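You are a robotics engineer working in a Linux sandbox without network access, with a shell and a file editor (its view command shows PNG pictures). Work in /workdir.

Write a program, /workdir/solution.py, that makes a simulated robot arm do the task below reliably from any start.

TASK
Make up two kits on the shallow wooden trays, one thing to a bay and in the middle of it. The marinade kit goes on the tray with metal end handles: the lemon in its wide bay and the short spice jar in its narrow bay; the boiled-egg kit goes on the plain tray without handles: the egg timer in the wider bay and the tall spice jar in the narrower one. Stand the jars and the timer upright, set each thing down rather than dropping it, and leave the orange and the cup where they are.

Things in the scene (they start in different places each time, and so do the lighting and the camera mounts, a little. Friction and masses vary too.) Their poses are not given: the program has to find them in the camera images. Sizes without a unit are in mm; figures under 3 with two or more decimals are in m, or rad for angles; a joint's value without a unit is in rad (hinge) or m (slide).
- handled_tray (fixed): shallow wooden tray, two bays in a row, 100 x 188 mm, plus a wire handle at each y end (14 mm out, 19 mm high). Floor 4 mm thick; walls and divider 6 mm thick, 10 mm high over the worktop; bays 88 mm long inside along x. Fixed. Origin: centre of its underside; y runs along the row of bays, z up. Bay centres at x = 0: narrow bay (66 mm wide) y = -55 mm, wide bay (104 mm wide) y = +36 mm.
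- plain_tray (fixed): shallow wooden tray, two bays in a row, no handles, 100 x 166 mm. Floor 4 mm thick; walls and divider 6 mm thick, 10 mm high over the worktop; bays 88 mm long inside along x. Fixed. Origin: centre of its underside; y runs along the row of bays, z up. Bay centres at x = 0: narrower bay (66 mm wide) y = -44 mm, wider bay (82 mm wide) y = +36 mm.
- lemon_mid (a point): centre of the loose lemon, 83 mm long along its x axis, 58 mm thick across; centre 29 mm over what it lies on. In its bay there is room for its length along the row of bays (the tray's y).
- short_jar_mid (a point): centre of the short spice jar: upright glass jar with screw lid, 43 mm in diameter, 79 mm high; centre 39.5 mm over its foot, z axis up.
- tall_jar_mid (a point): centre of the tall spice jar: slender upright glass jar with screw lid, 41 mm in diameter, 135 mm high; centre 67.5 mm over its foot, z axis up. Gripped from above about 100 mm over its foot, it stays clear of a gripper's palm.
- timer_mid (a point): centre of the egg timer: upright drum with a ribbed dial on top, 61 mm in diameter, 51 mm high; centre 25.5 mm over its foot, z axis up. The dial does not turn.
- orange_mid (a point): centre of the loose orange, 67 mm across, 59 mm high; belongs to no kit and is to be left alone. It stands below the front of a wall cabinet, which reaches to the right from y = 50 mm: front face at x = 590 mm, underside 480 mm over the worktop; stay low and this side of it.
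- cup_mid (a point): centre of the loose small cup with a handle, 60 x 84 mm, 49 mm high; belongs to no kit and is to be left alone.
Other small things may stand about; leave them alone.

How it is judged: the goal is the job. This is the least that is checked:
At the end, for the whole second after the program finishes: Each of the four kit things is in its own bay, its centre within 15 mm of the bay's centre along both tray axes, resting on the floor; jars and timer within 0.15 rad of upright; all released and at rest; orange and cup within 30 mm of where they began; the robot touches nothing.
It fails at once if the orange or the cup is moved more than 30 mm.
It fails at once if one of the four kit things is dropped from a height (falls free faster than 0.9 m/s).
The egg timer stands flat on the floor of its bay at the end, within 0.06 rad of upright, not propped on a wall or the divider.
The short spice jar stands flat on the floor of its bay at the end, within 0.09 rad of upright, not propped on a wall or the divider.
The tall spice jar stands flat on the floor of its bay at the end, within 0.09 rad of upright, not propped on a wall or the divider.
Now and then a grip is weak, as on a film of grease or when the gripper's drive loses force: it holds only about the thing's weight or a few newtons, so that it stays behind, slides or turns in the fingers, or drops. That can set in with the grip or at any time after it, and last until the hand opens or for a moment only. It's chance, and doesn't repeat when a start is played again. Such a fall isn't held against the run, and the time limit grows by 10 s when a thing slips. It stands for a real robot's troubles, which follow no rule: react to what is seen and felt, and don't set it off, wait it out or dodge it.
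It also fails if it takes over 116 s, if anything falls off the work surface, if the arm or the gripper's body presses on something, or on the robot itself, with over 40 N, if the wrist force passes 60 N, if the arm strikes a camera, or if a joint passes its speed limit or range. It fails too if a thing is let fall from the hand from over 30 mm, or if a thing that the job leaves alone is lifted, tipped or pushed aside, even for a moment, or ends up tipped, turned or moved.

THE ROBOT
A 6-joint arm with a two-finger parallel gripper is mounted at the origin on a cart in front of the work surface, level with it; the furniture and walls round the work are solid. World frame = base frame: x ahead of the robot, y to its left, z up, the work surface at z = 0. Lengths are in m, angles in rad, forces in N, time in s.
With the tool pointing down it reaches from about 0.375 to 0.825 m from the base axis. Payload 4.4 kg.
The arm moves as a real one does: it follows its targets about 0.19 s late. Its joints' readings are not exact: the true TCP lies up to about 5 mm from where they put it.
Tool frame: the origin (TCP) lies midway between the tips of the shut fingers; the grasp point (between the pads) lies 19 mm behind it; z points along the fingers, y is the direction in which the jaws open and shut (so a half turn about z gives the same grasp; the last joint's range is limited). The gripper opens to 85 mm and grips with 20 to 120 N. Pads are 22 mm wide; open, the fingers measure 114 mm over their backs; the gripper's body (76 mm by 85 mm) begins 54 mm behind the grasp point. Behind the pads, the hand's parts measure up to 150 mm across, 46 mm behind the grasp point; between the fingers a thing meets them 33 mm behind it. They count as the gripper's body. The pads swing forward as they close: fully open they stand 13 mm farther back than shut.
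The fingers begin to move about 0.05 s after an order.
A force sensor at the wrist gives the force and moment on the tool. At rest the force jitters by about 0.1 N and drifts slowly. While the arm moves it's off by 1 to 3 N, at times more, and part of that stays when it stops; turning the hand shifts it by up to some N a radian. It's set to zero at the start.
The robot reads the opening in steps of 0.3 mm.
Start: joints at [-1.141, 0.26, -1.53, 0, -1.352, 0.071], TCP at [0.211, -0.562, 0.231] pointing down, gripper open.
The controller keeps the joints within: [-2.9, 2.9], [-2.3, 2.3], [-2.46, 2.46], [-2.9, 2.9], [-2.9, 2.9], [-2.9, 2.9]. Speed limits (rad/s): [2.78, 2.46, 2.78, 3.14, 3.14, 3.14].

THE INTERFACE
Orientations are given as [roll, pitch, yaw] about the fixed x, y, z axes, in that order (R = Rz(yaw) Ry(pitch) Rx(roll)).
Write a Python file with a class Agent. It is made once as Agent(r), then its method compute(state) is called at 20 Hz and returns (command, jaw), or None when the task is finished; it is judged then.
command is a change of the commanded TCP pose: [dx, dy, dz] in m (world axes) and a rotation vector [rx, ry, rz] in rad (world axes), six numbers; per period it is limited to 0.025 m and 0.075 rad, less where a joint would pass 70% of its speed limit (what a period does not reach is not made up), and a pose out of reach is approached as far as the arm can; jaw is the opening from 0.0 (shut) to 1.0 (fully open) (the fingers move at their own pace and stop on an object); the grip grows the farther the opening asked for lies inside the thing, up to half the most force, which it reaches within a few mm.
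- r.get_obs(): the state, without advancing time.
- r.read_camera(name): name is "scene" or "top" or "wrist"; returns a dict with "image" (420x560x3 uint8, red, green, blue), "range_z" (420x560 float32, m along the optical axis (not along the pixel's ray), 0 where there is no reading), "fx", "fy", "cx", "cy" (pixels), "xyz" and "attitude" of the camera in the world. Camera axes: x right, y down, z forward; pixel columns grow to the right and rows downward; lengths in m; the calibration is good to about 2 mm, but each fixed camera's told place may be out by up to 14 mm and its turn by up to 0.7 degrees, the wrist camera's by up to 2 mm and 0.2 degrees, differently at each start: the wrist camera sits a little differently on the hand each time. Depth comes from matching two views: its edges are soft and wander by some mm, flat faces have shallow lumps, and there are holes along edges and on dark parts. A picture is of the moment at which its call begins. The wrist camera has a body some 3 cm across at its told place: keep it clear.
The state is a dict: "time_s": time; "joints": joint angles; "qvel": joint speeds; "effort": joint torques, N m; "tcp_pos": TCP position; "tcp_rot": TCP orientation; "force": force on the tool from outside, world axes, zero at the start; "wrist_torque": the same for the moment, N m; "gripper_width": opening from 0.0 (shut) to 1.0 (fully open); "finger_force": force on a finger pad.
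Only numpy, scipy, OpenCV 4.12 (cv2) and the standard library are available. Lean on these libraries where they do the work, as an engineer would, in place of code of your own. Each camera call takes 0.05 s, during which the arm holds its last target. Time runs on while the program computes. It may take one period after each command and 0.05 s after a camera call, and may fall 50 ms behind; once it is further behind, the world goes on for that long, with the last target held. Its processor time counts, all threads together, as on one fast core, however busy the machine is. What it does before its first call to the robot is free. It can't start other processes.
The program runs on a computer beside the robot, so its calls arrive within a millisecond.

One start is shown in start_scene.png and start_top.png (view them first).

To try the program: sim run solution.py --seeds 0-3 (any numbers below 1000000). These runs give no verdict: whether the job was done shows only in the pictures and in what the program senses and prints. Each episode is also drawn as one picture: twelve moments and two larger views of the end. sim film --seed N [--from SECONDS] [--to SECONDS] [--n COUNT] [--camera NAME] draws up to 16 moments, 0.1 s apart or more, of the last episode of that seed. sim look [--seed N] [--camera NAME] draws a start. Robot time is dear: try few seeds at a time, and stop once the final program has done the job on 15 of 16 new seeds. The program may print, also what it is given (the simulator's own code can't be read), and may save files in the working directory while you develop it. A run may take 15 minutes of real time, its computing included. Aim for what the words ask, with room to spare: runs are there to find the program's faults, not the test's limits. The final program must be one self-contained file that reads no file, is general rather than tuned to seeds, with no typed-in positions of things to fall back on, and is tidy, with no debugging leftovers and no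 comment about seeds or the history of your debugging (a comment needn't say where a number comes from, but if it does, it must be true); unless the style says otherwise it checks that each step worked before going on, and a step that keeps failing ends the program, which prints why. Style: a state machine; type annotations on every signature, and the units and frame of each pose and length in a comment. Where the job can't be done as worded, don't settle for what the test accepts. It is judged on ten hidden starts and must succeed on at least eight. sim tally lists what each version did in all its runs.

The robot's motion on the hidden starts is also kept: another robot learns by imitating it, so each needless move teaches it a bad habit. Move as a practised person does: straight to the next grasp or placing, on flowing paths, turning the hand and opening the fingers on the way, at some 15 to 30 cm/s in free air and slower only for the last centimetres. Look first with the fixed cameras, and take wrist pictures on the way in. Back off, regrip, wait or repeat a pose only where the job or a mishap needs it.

```bash
cd /workdir; ls -la; sim --help; nproc; python3 -V
```

View /workdir/start_scene.png

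View /workdir/start_top.png

```text
total 628
drwxr-xr-x  3 agent agent   4096 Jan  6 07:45 .
drwxr-xr-x 23 root  root    4096 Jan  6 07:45 ..
drwxr-xr-x  2 agent agent   4096 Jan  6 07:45 pics
-rw-r--r--  1 agent agent 256074 Jan  1  1970 start_scene.png
-rw-r--r--  1 agent agent 372394 Jan  1  1970 start_top.png
usage: sim [-h] {run,look,film,tally} ...

positional arguments:
  {run,look,film,tally}

options:
  -h, --help            show this help message and exit
4
Python 3.13.15
```

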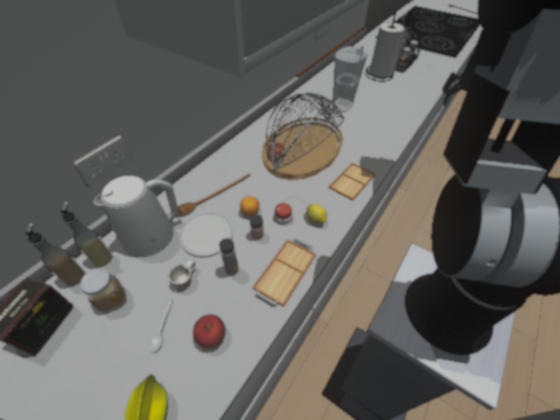

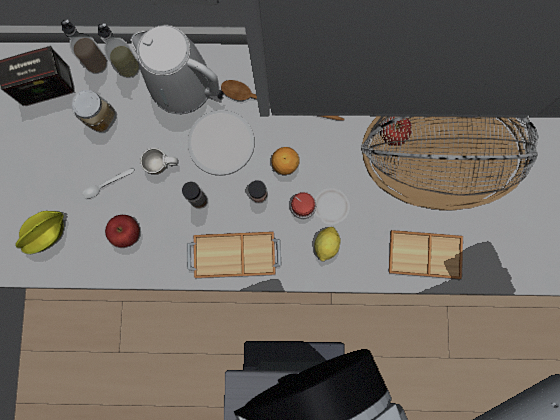

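```bash
cd /workdir; for c in run look film tally; do sim $c --help; done; ls pics; sim tally; python3 -c "import matplotlib; print(1)"; pip list 2>/dev/null
```

```bash
cd /workdir; for s in 1 2 3; do time sim look --seed $s --camera top; done; sim look --seed 1 --camera wrist; ls pics
```

```text
usage: sim run [-h] [--seeds SEEDS] [--film] program

positional arguments:
  program

options:
  -h, --help     show this help message and exit
  --seeds SEEDS
  --film
usage: sim look [-h] [--seed SEED] [--camera CAMERA]

options:
  -h, --help       show this help message and exit
  --seed SEED
  --camera CAMERA
usage: sim film [-h] [--seed SEED] [--from START] [--to STOP] [--n N]
                [--camera CAMERA]

options:
  -h, --help       show this help message and exit
  --seed SEED
  --from START
  --to STOP
  --n N
  --camera CAMERA
usage: sim tally [-h] [program]

positional arguments:
  program

options:
  -h, --help  show this help message and exit
no runs yet
Traceback (most recent call last):
  File "<string>", line 1, in <module>
    import matplotlib; print(1)
    ^^^^^^^^^^^^^^^^^
ModuleNotFoundError: No module named 'matplotlib'
```

```text
picture: /workdir/pics/look_1.png
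picture: /workdir/pics/look_2.png
picture: /workdir/pics/look_3.png
picture: /workdir/pics/look_4.png
look_1.png
look_2.png
look_3.png
look_4.png

real	0m4.478s
user	0m0.021s
sys	0m0.017s

real	0m2.607s
user	0m0.035s
sys	0m0.006s

real	0m2.407s
user	0m0.026s
sys	0m0.016s
```

```bash
cd /workdir; mkdir -p data; cat > grab.py <<'E'
import numpy as np, pickle, time, os
class Agent:
    def __init__(s, r):
        s.r=r
    def compute(s, st):
        d={n:s.r.read_camera(n) for n in ('top','scene','wrist')}
        d['state']=st
        k=len(os.listdir('/workdir/data'))
        pickle.dump(d,open(f'/workdir/data/start_{k}_{time.time_ns()%100000}.pkl','wb'))
        print(st)
        for n in ('top','scene','wrist'): print(n,{k:v for k,v in d[n].items() if k not in('image','range_z')})
        return None
E
time sim run grab.py --seeds 0-1; ls data pics
python3 -c "
import cv2,numpy as np
I=[cv2.imread(f'pics/look_{i}.png') for i in (1,2,3,4)]
print([i.shape for i in I])
cv2.imwrite('v.png',np.vstack([np.hstack(I[:2]),np.hstack(I[2:])]))"
```

View /workdir/v.png

```text
seed 0: ran (1.45 s)
  peaks (forces smoothed over 0.04 s; joint_speed as a share of its limit): {'wrist_N': 0.03, 'joint_speed': 0.0}
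  printed:
    {'time_s': 0.0, 'joints': array([-1.14080221e+00,  2.60508865e-01, -1.53044280e+00,  7.74367178e-05,
           -1.35169855e+00,  7.12942991e-02]), 'qvel': array([ 0.00049605, -0.0003306 , -0.00116739, -0.00038428, -0.00149863,
           -0.00024044]), 'effort': array([ 2.17950692e-02, -7.30211920e+01,  4.65818263e+01, -1.32710240e+00,
           -2.72095462e-02,  1.06133067e-02]), 'tcp_pos': array([ 0.21056371, -0.56149559,  0.23072264]), 'tcp_rot': array([-3.14159251e+00,  1.06025422e-03, -1.21201338e+00]), 'force': array([0., 0., 0.]), 'wrist_torque': array([-3.66622527e-05, -5.15849608e-04,  3.12042793e-04]), 'finger_force': 0.0, 'gripper_width': 1.0011709601873535}
    top {'fx': 593.6673545213133, 'fy': 593.6673545213133, 'cx': 281.25830438484957, 'cy': 201.27975453772675, 'xyz': array([0.30762862, 0.04073469, 1.36567047]), 'attitude': array([-2.95969448e+00, -1.68924427e-03, -1.57389487e+00])}
    scene {'fx': 308.748353780187, 'fy': 308.748353780187, 'cx': 278.01107951969374, 'cy': 208.8664134527132, 'xyz': array([0.20044912, 0.51616209, 0.76436681]), 'attitude': array([-2.43515108,  0.01614166, -2.62261887])}
    wrist {'fx': 468.59629050579963, 'fy': 468.59629050579963, 'cx': 286.13652252562457, 'cy': 219.0035344800003, 'xyz': array([ 0.24889742, -0.63068673,  0.37279521]), 'attitude': array([ 2.83022209e+00, -1.51265638e-04, -2.78295008e+00])}
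seed 1: ran (1.45 s)
  peaks (forces smoothed over 0.04 s; joint_speed as a share of its limit): {'wrist_N': 0.03, 'joint_speed': 0.0}
  printed:
    {'time_s': 0.0, 'joints': array([-1.14079953e+00,  2.60511322e-01, -1.53044654e+00,  7.47690167e-05,
           -1.35169779e+00,  7.13013880e-02]), 'qvel': array([-2.95514110e-04,  2.27399180e-04, -9.98562939e-04,  4.44815055e-05,
            7.04058681e-04,  7.58341233e-04]), 'effort': array([ 2.75573599e-02, -7.30560365e+01,  4.65949779e+01, -1.32315622e+00,
            2.15380488e-03,  2.47293430e-02]), 'tcp_pos': array([ 0.21056362, -0.56149383,  0.23071947]), 'tcp_rot': array([ 3.14158981e+00,  1.06549182e-03, -1.21201721e+00]), 'force': array([0., 0., 0.]), 'wrist_torque': array([0.00597899, 0.00398576, 0.00225295]), 'finger_force': 0.0, 'gripper_width': 1.0011709601873535}
    top {'fx': 593.6673545213133, 'fy': 593.6673545213133, 'cx': 281.25830438484957, 'cy': 201.27975453772675, 'xyz': array([0.29751064, 0.03306397, 1.35483476]), 'attitude': array([-2.98351437e+00,  1.58245352e-03, -1.58959117e+00])}
    scene {'fx': 308.748353780187, 'fy': 308.748353780187, 'cx': 278.01107951969374, 'cy': 208.8664134527132, 'xyz': array([0.22008114, 0.5368837 , 0.75937426]), 'attitude': array([-2.43283012,  0.00694222, -2.55363562])}
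    wrist {'fx': 468.59629050579963, 'fy': 468.59629050579963, 'cx': 286.13652252562457, 'cy': 219.0035344800003, 'xyz': array([ 0.24889828, -0.63068638,  0.37279337]), 'attitude': array([ 2.83022209e+00, -1.51265638e-04, -2.78295008e+00])}
2 run
data:
start_0_37221.pkl
start_1_65701.pkl

pics:
look_1.png
look_2.png
look_3.png
look_4.png
[(420, 560, 3), (420, 560, 3), (420, 560, 3), (420, 560, 3)]

real	0m4.050s
user	0m0.024s
sys	0m0.008s
```

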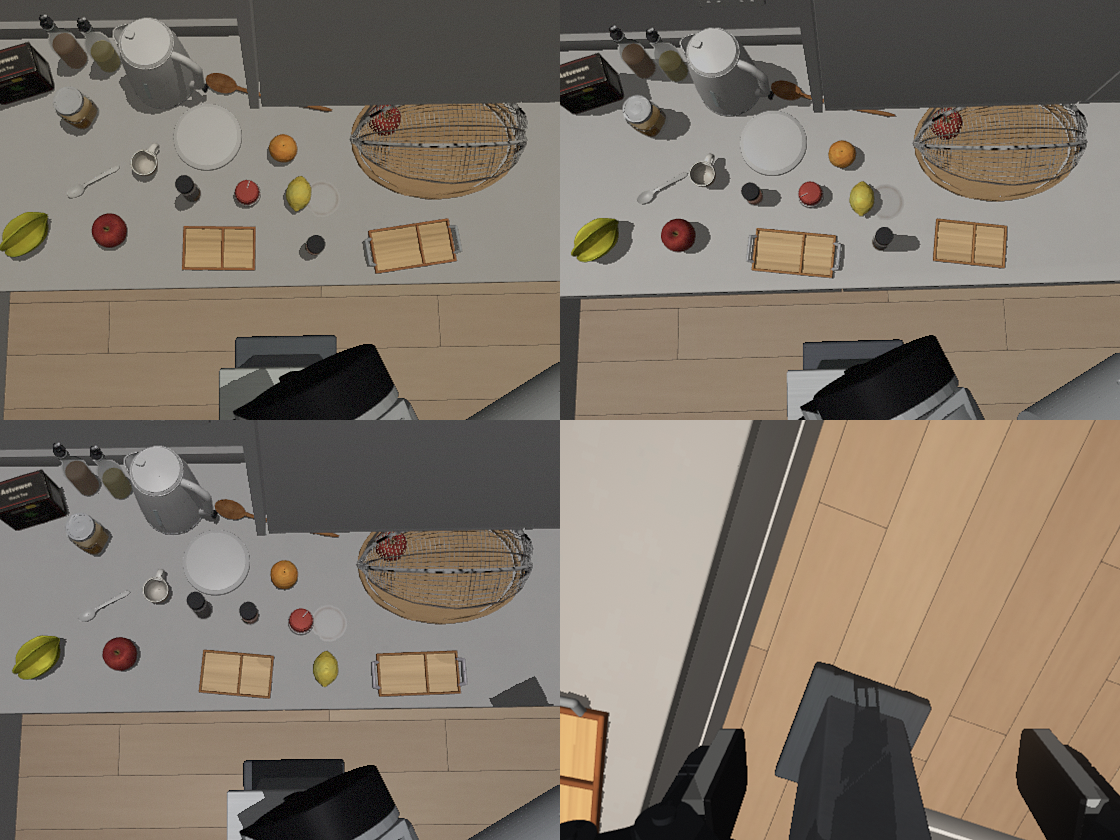

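```bash
cd /workdir; sed -i '/print/d' grab.py; sed -i '/for n in (.top.,.scene.,.wrist.): *$/d' grab.py; sim run grab.py --seeds 2-11 | tail -3; ls data
cat > lib.py <<'E'
import numpy as np, pickle, glob, cv2
from scipy.spatial.transform import Rotation as Rot
def load(i): return pickle.load(open(glob.glob(f'/workdir/data/start_{i}_*')[0],'rb'))
def cloud(c):
    z=c['range_z']; v,u=np.mgrid[:420,:560]
    p=np.stack([(u-c['cx'])/c['fx']*z,(v-c['cy'])/c['fy']*z,z],-1)
    P=p@Rot.from_euler('xyz',c['attitude']).as_matrix().T+c['xyz']
    P[z==0]=np.nan
    return P
def hm(P,lo=-.02,hi=.15):
    h=np.nan_to_num((P[...,2]-lo)/(hi-lo)*255).clip(0,255).astype('uint8')
    o=cv2.applyColorMap(h,cv2.COLORMAP_TURBO); o[np.isnan(P[...,2])]=0; return o
E
python3 -c "
from lib import *
d=load(0)
o=[]
for n in ('top','scene'):
    c=d[n];P=cloud(c)
    a=c['image'][...,::-1];b=hm(P)
    if n=='top': a,b=a[100:300,120:480],b[100:300,120:480]
    else: a,b=a[130:330,90:450],b[130:330,90:450]
    o.append(cv2.resize(np.hstack([a,b]),None,fx=2.5,fy=2.5,interpolation=cv2.INTER_NEAREST))
cv2.imwrite('v.png',np.vstack(o))
"
```

View /workdir/v.png

```text
seed 11: ran (1.45 s)
  peaks (forces smoothed over 0.04 s; joint_speed as a share of its limit): {'wrist_N': 0.03, 'joint_speed': 0.0}
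10 run
start_0_37221.pkl
start_10_75403.pkl
start_11_5101.pkl
start_1_65701.pkl
start_2_57330.pkl
start_3_42982.pkl
start_4_11599.pkl
start_5_40496.pkl
start_6_59123.pkl
start_7_81123.pkl
start_8_44457.pkl
start_9_51658.pkl
```

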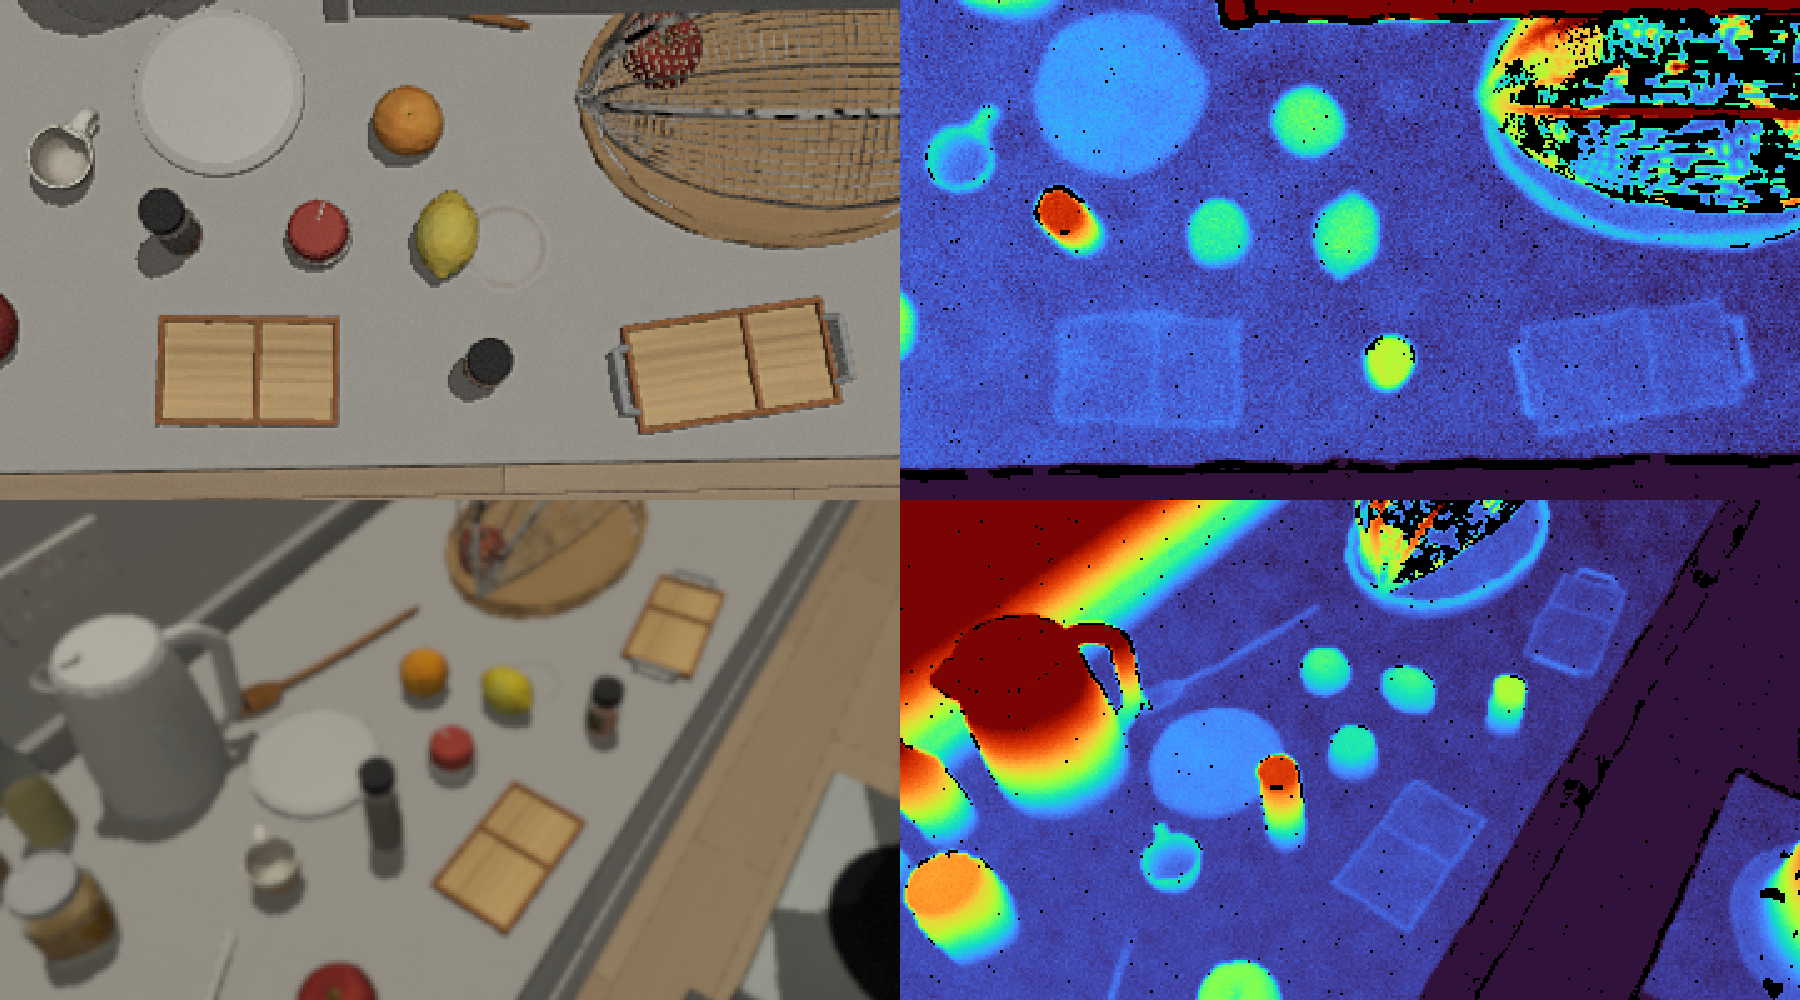

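```bash
cd /workdir; cat >> lib.py <<'E'
def ortho(c,x0=.25,x1=.75,y0=-.6,y1=.45,res=.002,z=0.0):
    X,Y=np.meshgrid(np.arange(x1,x0,-res),np.arange(y1,y0,-res),indexing='ij')
    p=(np.stack([X,Y,X*0+z],-1)-c['xyz'])@Rot.from_euler('xyz',c['attitude']).as_matrix()
    return cv2.remap(c['image'],(p[...,0]/p[...,2]*c['fx']+c['cx']).astype('f4'),(p[...,1]/p[...,2]*c['fy']+c['cy']).astype('f4'),cv2.INTER_LINEAR)[...,::-1].copy()
E
python3 -c "
from lib import *
o=[]
for i in range(12):
    a=ortho(load(i)['top'])
    for x in np.arange(.3,.75,.1): cv2.putText(a,'%.1f'%x,(0,int((.75-x)/.002)),0,.4,(255,255,255))
    for y in np.arange(-.5,.45,.1): cv2.putText(a,'|%.1f'%y,(int((.45-y)/.002),245),0,.35,(255,255,255))
    o.append(a)
cv2.imwrite('v.png',np.vstack([np.hstack(o[k*3:k*3+3]) for k in range(4)]))
"
```

View /workdir/v.png

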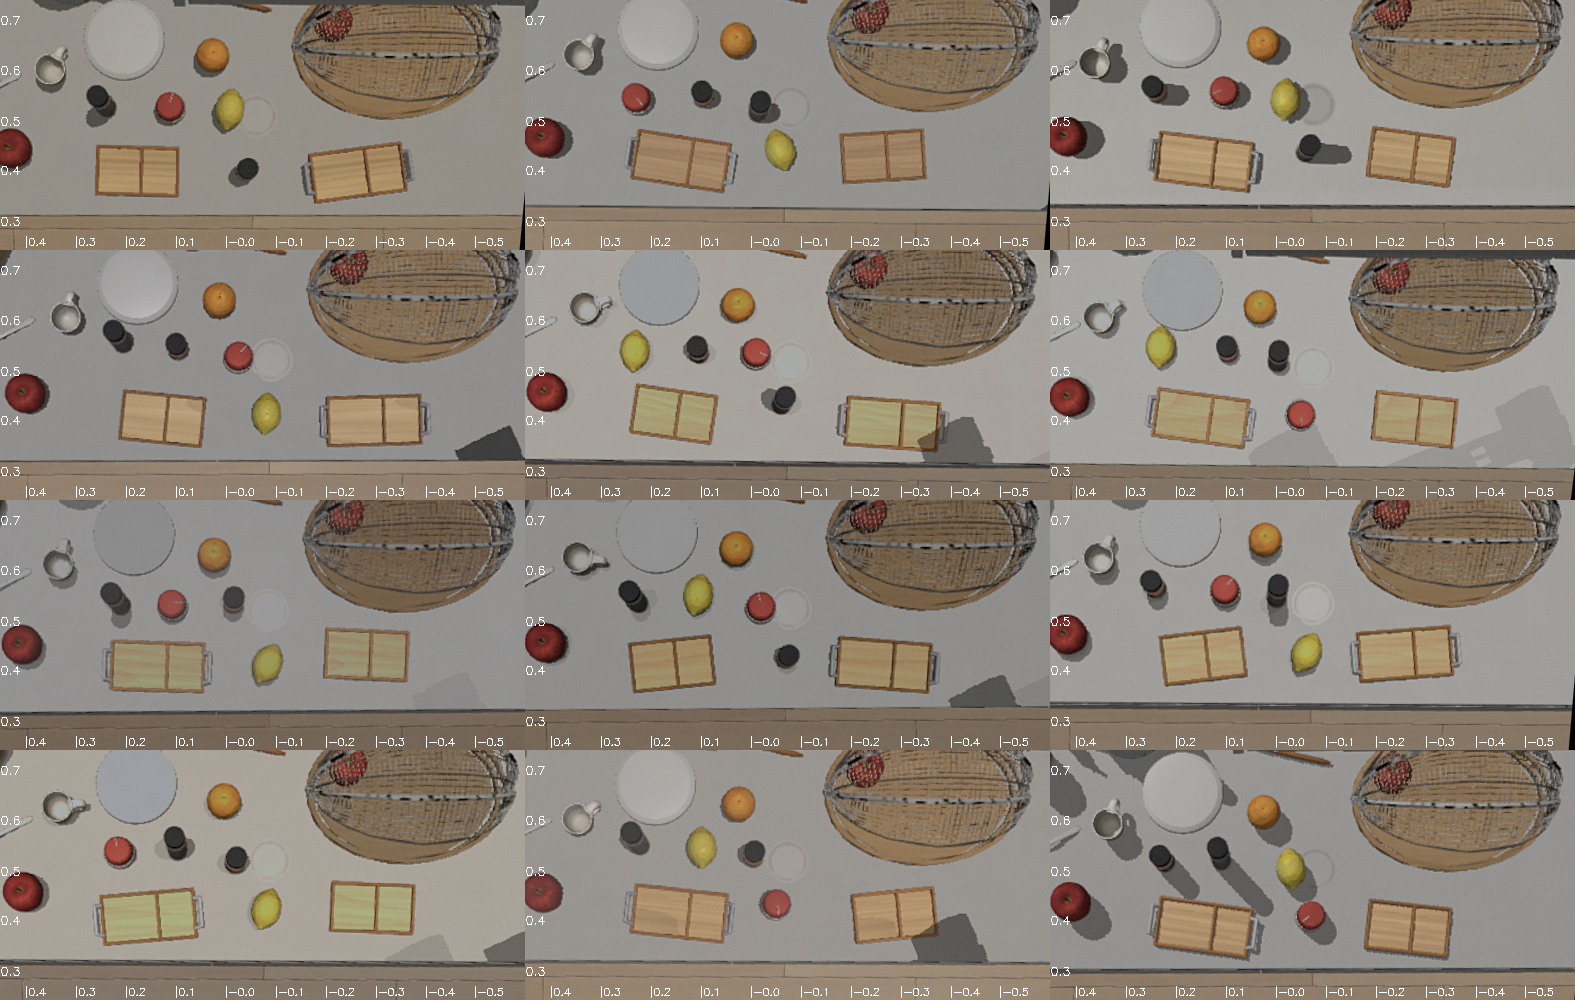

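```bash
cd /workdir; cat > probe.py <<'E'
import numpy as np, pickle
from scipy.spatial.transform import Rotation as Rot
def R(y,p=0,r=0): return Rot.from_euler('z',y)*Rot.from_euler('xyz',[np.pi+r,p,0])
class Agent:
    def __init__(s, r):
        s.r=r; s.log=[]; s.pics=[]; s.g=None
    def run(s,st):
        p=np.array(st['tcp_pos']); o=Rot.from_euler('xyz',st['tcp_rot'])
        W=[((.41,-.3,.2),R(-1.57),1.6,1),((.43,-.05,.2),R(-1.57),1.4,1),((.45,.16,.2),R(-1.57),1.4,.7),((.42,.16,.2),R(0),1.6,.3),((.42,-.25,.22),R(0,0,.6),2.2,0),((.42,-.3,.15),R(-1.57,-.7,0),2.2,1),((.42,-.28,.1),R(-1.57),1.6,1)]
        for q,O,T,j in W:
            n=int(T/.05); q=np.array(q); dv=(O*o.inv()).as_rotvec(); dp=q-p; a=0
            for k in range(1,n+1):
                t=k/n; b=t*t*(3-2*t)
                if k==n//2: s.pics.append((s.r.get_obs(),s.r.read_camera('wrist')))
                s.cmd=p+b*dp
                yield np.r_[dp*(b-a),dv*(b-a)],j
                a=b
            for k in range(10): yield np.zeros(6),j
            s.pics.append((s.r.get_obs(),s.r.read_camera('wrist')))
            s.log[-1]['cams']={n:s.r.read_camera(n) for n in('top','scene')}
            p,o=q,O
    def compute(s, st):
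        if s.g is None: s.g=s.run(st)
        st=dict(st); s.log.append(st)
        c=next(s.g,None); st['cmd']=s.cmd
        if c is None: pickle.dump((s.log,s.pics),open('/workdir/probe.pkl','wb'))
        return c
E
sim run probe.py --seeds 0; ls pics
```

```text
seed 0: stopped at 9.72 s: the arm or the gripper's body pressed on something with over 40 N (arm upper on wall_x0_c0) (9.72 s)
  peaks (forces smoothed over 0.04 s; joint_speed as a share of its limit): {'wrist_N': 2.15, 'joint_speed': 0.42}
seed 0 drawn, picture: /workdir/pics/film_13_0.png
1 run
film_13_0.png
look_1.png
look_2.png
look_3.png
look_4.png
```

View /workdir/pics/film_13_0.png

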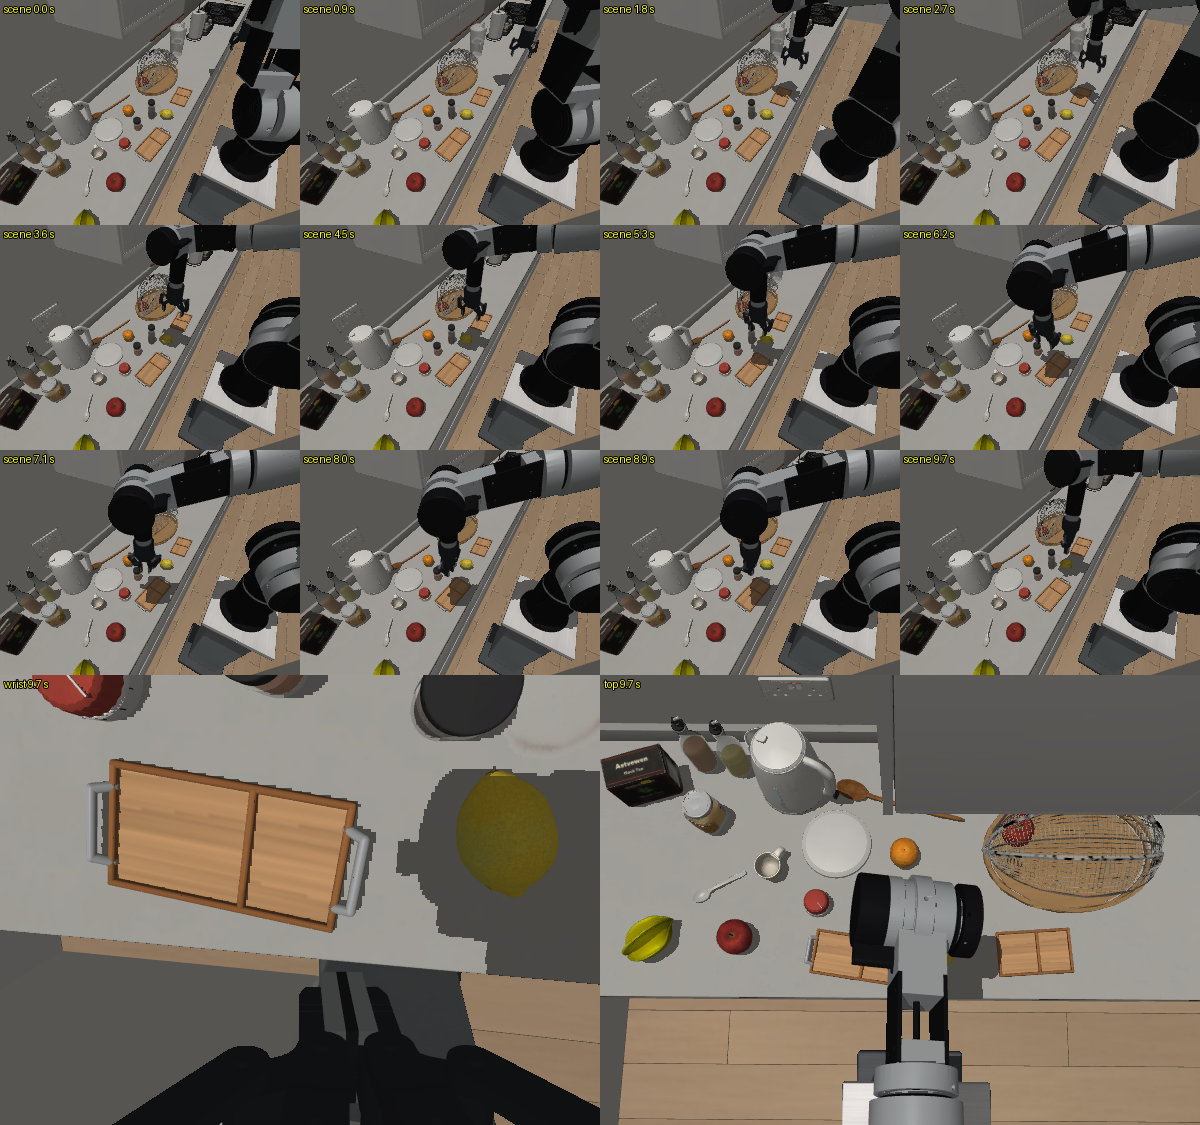

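```bash
cd /workdir; python3 - <<'E'
s=open('probe.py').read()
import re
s=re.sub(r"        W=\[.*\n","""        W=[((.21,-.56,.3),R(-1.2,0,0),.8,1),((.1,-.5,.35),Rot.from_euler('y',.9)*R(0),3,1),((.41,-.3,.15),R(-1.57),3,1),((.45,-.12,.17),R(-1.57),1.4,1),((.47,.16,.17),R(-1.57),1.6,.7),((.45,.16,.17),R(0),1.6,.3),((.45,-.25,.17),R(0),2.2,0),((.42,-.3,.12),R(-1.57,-.6,0),2.2,1),((.42,-.28,.08),R(-1.57),1.6,1)]\n""",s)
s=s.replace("            p,o=q,O\n","            p,o=q,O\n            pickle.dump((s.log,s.pics),open('/workdir/probe.pkl','wb'))\n")
open('probe.py','w').write(s)
E
sim run probe.py --seeds 0
```

```text
seed 0: ran (25.02 s, 0.07 s of it while the program computed)
  peaks (forces smoothed over 0.04 s; joint_speed as a share of its limit): {'wrist_N': 0.67, 'joint_speed': 0.54}
seed 0 drawn, picture: /workdir/pics/film_14_0.png
1 run
```

```bash
cd /workdir; cat > a.py <<'E'
from lib import *
from scipy.optimize import least_squares
np.set_printoptions(precision=4,suppress=True,linewidth=150)
log,pics=pickle.load(open('probe.pkl','rb'))
o=[cv2.resize(np.vstack([c['image'][...,::-1],hm(cloud(c),-.02,.2)]),None,fx=.55,fy=.55) for s,c in pics]
cv2.imwrite('v.png',np.vstack([np.hstack(o[k*6:k*6+6]) for k in range(3)]))
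Q=np.array([l['joints'] for l in log]);P=np.array([l['tcp_pos'] for l in log]);RR=Rot.from_euler('xyz',[l['tcp_rot'] for l in log])
import itertools
def rots(Q,sg):
    R=Rot.identity(len(Q));out=[]
    for i,a in enumerate('zyyzyz'):
        R=R*Rot.from_euler(a,sg[i]*Q[:,i:i+1]);out.append(R)
    return out
best=[]
for sg in itertools.product((1,-1),repeat=6):
    D=rots(Q,sg)[-1].inv()*RR; best.append(((D*D.mean().inv()).magnitude().max(),sg,D.mean().as_rotvec()))
best.sort(key=lambda b:b[0]);print(best[:3])
Rs=rots(Q,best[0][1])
A=np.concatenate([np.tile(np.eye(3),(len(Q),1,1))]+[r.as_matrix() for r in Rs],2).reshape(-1,21)
x,*_=np.linalg.lstsq(A,P.ravel(),rcond=1e-4);print(x.reshape(-1,3),abs(A@x-P.ravel()).max())
for s,c in pics:
    R=Rot.from_euler('xyz',s['tcp_rot']);z=c['range_z']
    print(round(s['time_s'],2),s['joints'],s['tcp_pos'],R.inv().apply(c['xyz']-s['tcp_pos']),z[z>0].min(),s['force'])
Pc=cloud(pics[3][1]).reshape(-1,3);Pc=Pc[np.isfinite(Pc[:,0])];print(np.histogram(Pc[:,0],30))
for l in log[95:200:4]: print(round(l['time_s'],2),l['cmd'],l['tcp_pos'],l['force'],l['gripper_width'])
E
python3 a.py
```

View /workdir/v.png

```text
[(np.float64(1.0407594753619162e-15), (1, 1, -1, 1, -1, 1), array([0.    , 0.    , 3.1415])), (np.float64(0.6422644633635268), (1, -1, -1, 1, -1, 1), array([0.2875, 0.0392, 3.0666])), (np.float64(0.8653950247385642), (1, 1, 1, -1, 1, 1), array([-0.0367,  0.1223,  3.0721]))]
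[[ 0.      0.      0.1725]
 [-0.      0.007   0.1725]
 [ 0.      0.007   0.3758]
 [-0.      0.007   0.2571]
 [ 0.     -0.0319  0.2571]
 [ 0.     -0.0319  0.1826]
 [ 0.     -0.      0.1826]] 7.771561172376096e-16
0.35 [-1.1408  0.2575 -1.5215  0.0001 -1.3691  0.071 ] [ 0.2098 -0.5599  0.2371] [ 0.0781 -0.0116 -0.1422] 0.09165487 [-0.1605  1.1855 -0.1433]
1.35 [-1.1408  0.2265 -1.4337  0.0001 -1.481   0.0595] [ 0.2099 -0.5601  0.3002] [ 0.0781 -0.0116 -0.1422] 0.092111304 [-0.0515 -0.0292 -0.0895]
2.95 [-1.0497  0.3786 -1.2869 -0.2281 -1.763  -0.2989] [ 0.1677 -0.5375  0.319 ] [ 0.0781 -0.0116 -0.1422] 0.09093524 [-2.8476  0.0003  1.9145]
5.05 [-0.8685  0.3527 -1.5299 -0.6741 -1.8657 -0.8617] [ 0.1001 -0.5004  0.3506] [ 0.0781 -0.0116 -0.1422] 0.09155338 [-5.8613 -3.2736  4.8874]
6.65 [-0.8058  0.3776 -1.4589 -0.2727 -1.8309 -0.1534] [ 0.2204 -0.4251  0.2727] [ 0.0781 -0.0116 -0.1422] 0.091613516 [-2.6056 -1.0004  2.5901]
8.75 [-0.5482  0.0918 -1.8859 -0.0003 -1.1636  1.0229] [ 0.4102 -0.3006  0.1506] [ 0.0781 -0.0116 -0.1422] 0.091241434 [ 2.4122 -0.7518 -0.1384]
9.5 [-0.4611  0.0433 -1.9266 -0.001  -1.1642  1.1098] [ 0.4222 -0.2578  0.1556] [ 0.0781 -0.0116 -0.1422] 0.091732666 [ 1.8905 -0.9536  0.0571]
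10.8 [-0.1704 -0.0434 -1.9814 -0.001  -1.2026  1.4018] [ 0.45   -0.1211  0.1708] [ 0.0781 -0.0116 -0.1422] 0.09161304 [ 2.2479 -0.8724  0.0791]
11.7 [ 0.013  -0.0642 -2.0023 -0.001  -1.204   1.5841] [ 0.4562 -0.0371  0.1704] [ 0.0781 -0.0116 -0.1422] 0.08614467 [ 1.9266 -1.7534  0.4478]
13.1 [ 0.4125  0.039  -1.9    -0.001  -1.204   1.9847] [0.4697 0.1586 0.1704] [ 0.0781 -0.0116 -0.1422] 0.08593125 [ 2.5575 -0.6797 -0.1775]
14.0 [ 0.4192  0.0333 -1.9027 -0.001  -1.204   1.5248] [0.4682 0.1615 0.1719] [ 0.0781 -0.0116 -0.1422] 0.08637102 [-0.872   0.7119  0.7828]
15.4 [ 0.4308 -0.0111 -1.9496 -0.001  -1.204   0.4319] [0.4499 0.1594 0.1709] [ 0.0781 -0.0116 -0.1422] 0.08535442 [-7.5508 -3.3605 -0.0581]
16.6 [ 0.1325 -0.0884 -2.022  -0.001  -1.2022  0.1314] [0.4514 0.0168 0.1718] [ 0.0781 -0.0116 -0.1422] 0.08629037 [-7.9774 -3.4488 -0.0479]
18.3 [-0.4236  0.0865 -1.8501 -0.001  -1.2022 -0.4248] [ 0.4506 -0.2504  0.1704] [ 0.0781 -0.0116 -0.1422] 0.08572945 [-7.1285 -3.3695  0.1144]
19.5 [-0.3693 -0.0677 -2.078  -0.1741 -0.9627  0.2637] [ 0.4397 -0.2706  0.1553] [ 0.0781 -0.0116 -0.1422] 0.09135588 [-4.4031 -0.6403 -1.4986]
21.2 [-0.1637  0.0209 -2.2519 -0.7748 -0.9211  1.9079] [ 0.4204 -0.3005  0.1216] [ 0.0781 -0.0116 -0.1422] 0.091411516 [ 2.3203 -2.1724 -3.0587]
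22.1 [-0.2499  0.0253 -2.181  -0.538  -0.9053  1.6456] [ 0.4182 -0.2934  0.1095] [ 0.0781 -0.0116 -0.1422] 0.09118505 [ 2.3316 -1.994  -1.9145]
23.5 [-0.5019  0.1737 -1.9498 -0.0016 -1.0183  1.0679] [ 0.4198 -0.2797  0.0802] [ 0.0781 -0.0116 -0.1422] 0.09182313 [ 2.3288 -0.4455 -0.0306]
(array([ 1083,   174,   363,   680,  2796,  1730,  1873,  2152,  2363,  2569,  3501,  4047,  3758,  4202,  4549,  5137,  6428, 11568,  9931, 12199,
       14408, 17171,  8966, 22376,  1207,     5,     4,     9,     7, 15191]), array([-4.0731, -3.932 , -3.7908, -3.6497, -3.5086, -3.3674, -3.2263, -3.0852, -2.9441, -2.8029, -2.6618, -2.5207, -2.3796, -2.2384, -2.0973,
       -1.9562, -1.8151, -1.6739, -1.5328, -1.3917, -1.2505, -1.1094, -0.9683, -0.8272, -0.686 , -0.5449, -0.4038, -0.2627, -0.1215,  0.0196,
        0.1607]))
5.0 [ 0.1  -0.5   0.35] [ 0.1001 -0.5004  0.3507] [-5.8803 -3.2796  4.8384] 1.0011709601873535
5.35 [ 0.1039 -0.4975  0.3475] [ 0.1001 -0.5003  0.3504] [-5.833  -3.2242  5.1692] 1.0011709601873535
5.55 [ 0.1151 -0.4903  0.3403] [ 0.1022 -0.4984  0.3485] [-5.9073 -2.8635  5.8339] 1.0011709601873535
5.75 [ 0.1322 -0.4792  0.3292] [ 0.113  -0.4916  0.3424] [-5.6229 -3.3178  5.3631] 1.0011709601873535
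5.95 [ 0.1544 -0.4649  0.3149] [ 0.1295 -0.4817  0.3312] [-4.6135 -2.4252  5.0263] 1.0011709601873535
6.15 [ 0.1804 -0.4481  0.2981] [ 0.1508 -0.468   0.3169] [-5.6212 -1.5745  4.5963] 1.0011709601873535
6.35 [ 0.2091 -0.4296  0.2796] [ 0.1746 -0.4495  0.302 ] [-5.4821 -1.3437  4.7286] 1.0011709601873535
6.55 [ 0.2395 -0.41    0.26  ] [ 0.2039 -0.4327  0.2813] [-5.5492 -1.642   2.2984] 1.0011709601873535
6.8 [ 0.2705 -0.39    0.24  ] [ 0.2407 -0.4119  0.2609] [-3.6602 -0.3799  1.9636] 1.0011709601873535
7.0 [ 0.3009 -0.3704  0.2204] [ 0.2675 -0.3955  0.2436] [-2.3932 -0.0307  2.2173] 1.0011709601873535
7.2 [ 0.3296 -0.3519  0.2019] [ 0.2972 -0.3762  0.2243] [-1.8779  0.2502  1.5344] 1.0011709601873535
7.4 [ 0.3556 -0.3351  0.1851] [ 0.3263 -0.3575  0.2065] [-0.7259  0.5791  1.9129] 1.0011709601873535
7.6 [ 0.3778 -0.3208  0.1708] [ 0.3527 -0.3403  0.1898] [ 0.5718  0.3255 -0.1499] 1.0011709601873535
7.8 [ 0.3949 -0.3097  0.1597] [ 0.3753 -0.3254  0.1754] [1.3993 0.3469 0.3055] 1.0011709601873535
8.0 [ 0.4061 -0.3025  0.1525] [ 0.3932 -0.3133  0.1639] [ 1.132  -0.5964  0.0291] 1.0011709601873535
8.2 [ 0.41 -0.3   0.15] [ 0.4056 -0.3038  0.1558] [ 1.643  -0.239   0.1756] 1.0011709601873535
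8.4 [ 0.41 -0.3   0.15] [ 0.4104 -0.2997  0.1515] [ 2.1602 -0.6995  0.1364] 1.0011709601873535
8.6 [ 0.41 -0.3   0.15] [ 0.4103 -0.3004  0.1507] [ 2.4214 -0.8957 -0.1199] 1.0011709601873535
8.95 [ 0.4106 -0.2972  0.1503] [ 0.41   -0.3005  0.1506] [ 1.9559 -0.9311 -0.0992] 1.0011709601873535
9.15 [ 0.415  -0.2773  0.1525] [ 0.411  -0.2974  0.1506] [ 2.5161 -1.1615  0.0893] 1.0011709601873535
9.35 [ 0.4224 -0.2442  0.1562] [ 0.4156 -0.28    0.152 ] [ 2.653  -1.2422 -0.4407] 1.0011709601873535
9.6 [ 0.4311 -0.205   0.1606] [ 0.4262 -0.2405  0.1583] [ 3.6902 -1.1639  1.1251] 1.0011709601873535
9.8 [ 0.4396 -0.1667  0.1648] [ 0.4327 -0.2096  0.162 ] [ 2.3542 -0.9957  0.2983] 1.0011709601873535
10.0 [ 0.4464 -0.1362  0.1682] [ 0.4406 -0.1722  0.1655] [ 2.2399  0.278  -0.652 ] 1.0011709601873535
10.2 [ 0.4498 -0.1207  0.1699] [ 0.4477 -0.1406  0.1696] [ 2.0675  0.0751 -0.555 ] 1.0011709601873535
10.4 [ 0.45 -0.12  0.17] [ 0.4503 -0.1235  0.1708] [ 2.2366 -0.042   0.0903] 1.0011709601873535
10.6 [ 0.45 -0.12  0.17] [ 0.4502 -0.1211  0.1708] [ 2.4151 -0.8164  0.0272] 1.0011709601873535
```

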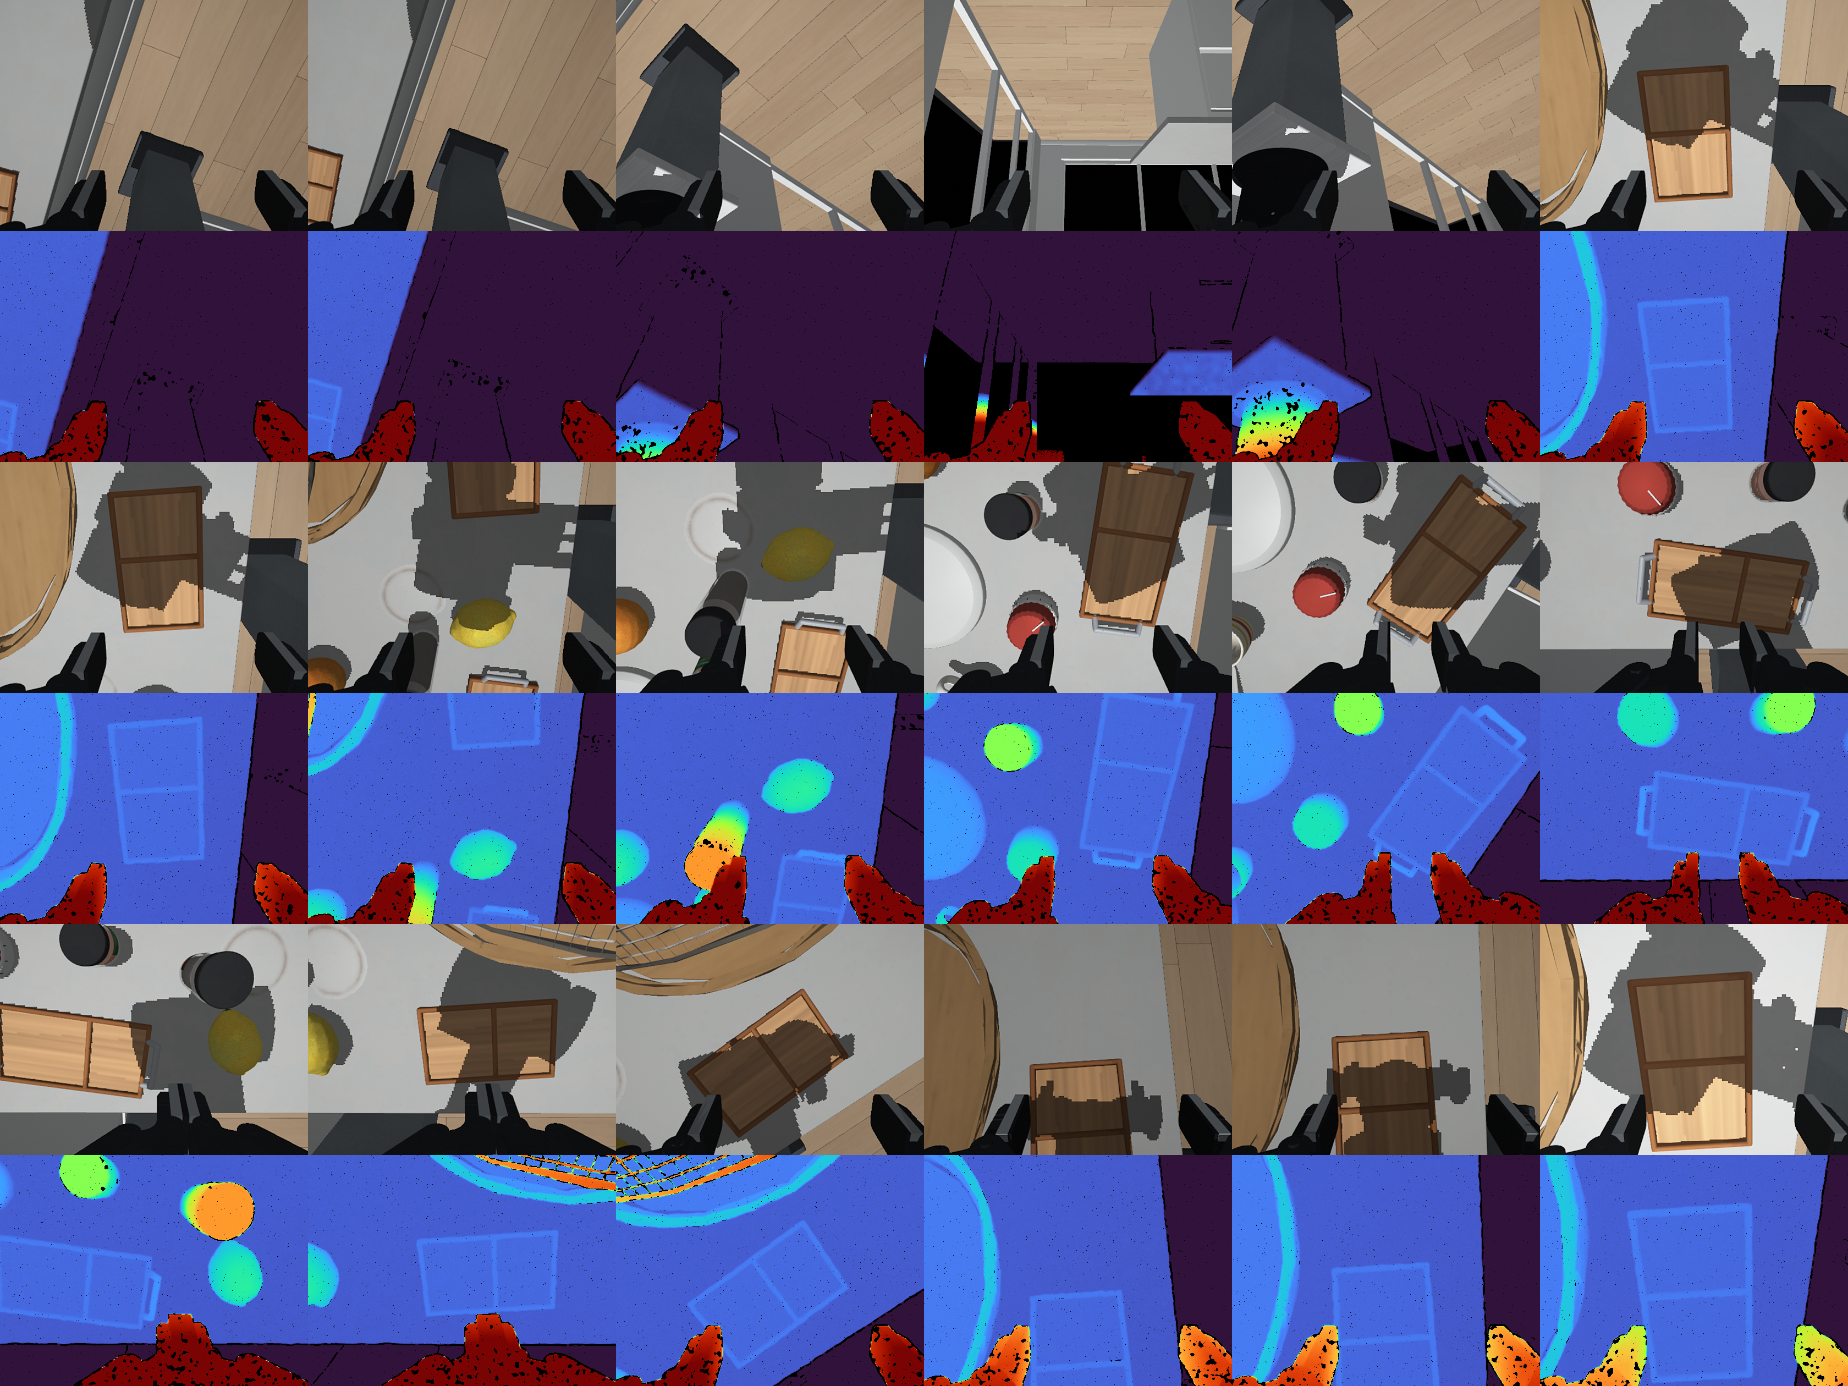

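```bash
cd /workdir; cat > a.py <<'E'
from lib import *
log,pics=pickle.load(open('probe.pkl','rb'))
im=np.zeros((900,900,3),'uint8')
cams=[c for s,c in pics[:6]]+[load(0)['scene'],load(0)['top']]
for c in cams:
    P=cloud(c).reshape(-1,3);P=P[np.isfinite(P[:,0])];P=P[P[:,2]>-.7];P=P[np.argsort(P[:,2])]
    u=((1.5-P[:,1])*300).astype(int);v=((1.2-P[:,0])*300).astype(int);k=(u>=0)&(u<900)&(v>=0)&(v<900)
    im[v[k],u[k]]=hm(P[k][None],-.7,.9)[0]
for x in np.arange(-1.5,1.3,.25): cv2.putText(im,'-%.2f'%x,(0,int((1.2-x)*300)+4),0,.4,(255,255,255))
for y in np.arange(-1.25,1.5,.25): cv2.putText(im,'|%.2f'%y,(int((1.5-y)*300),890),0,.4,(255,255,255))
r=np.vstack([pics[3][1]['image'][...,::-1],pics[4][1]['image'][...,::-1],np.zeros((60,560,3),'uint8')])
cv2.imwrite('v.png',np.hstack([im,r]))
E
python3 a.py; sim look --camera x
```

View /workdir/v.png

```text
refused: cameras: scene, top, wrist
```

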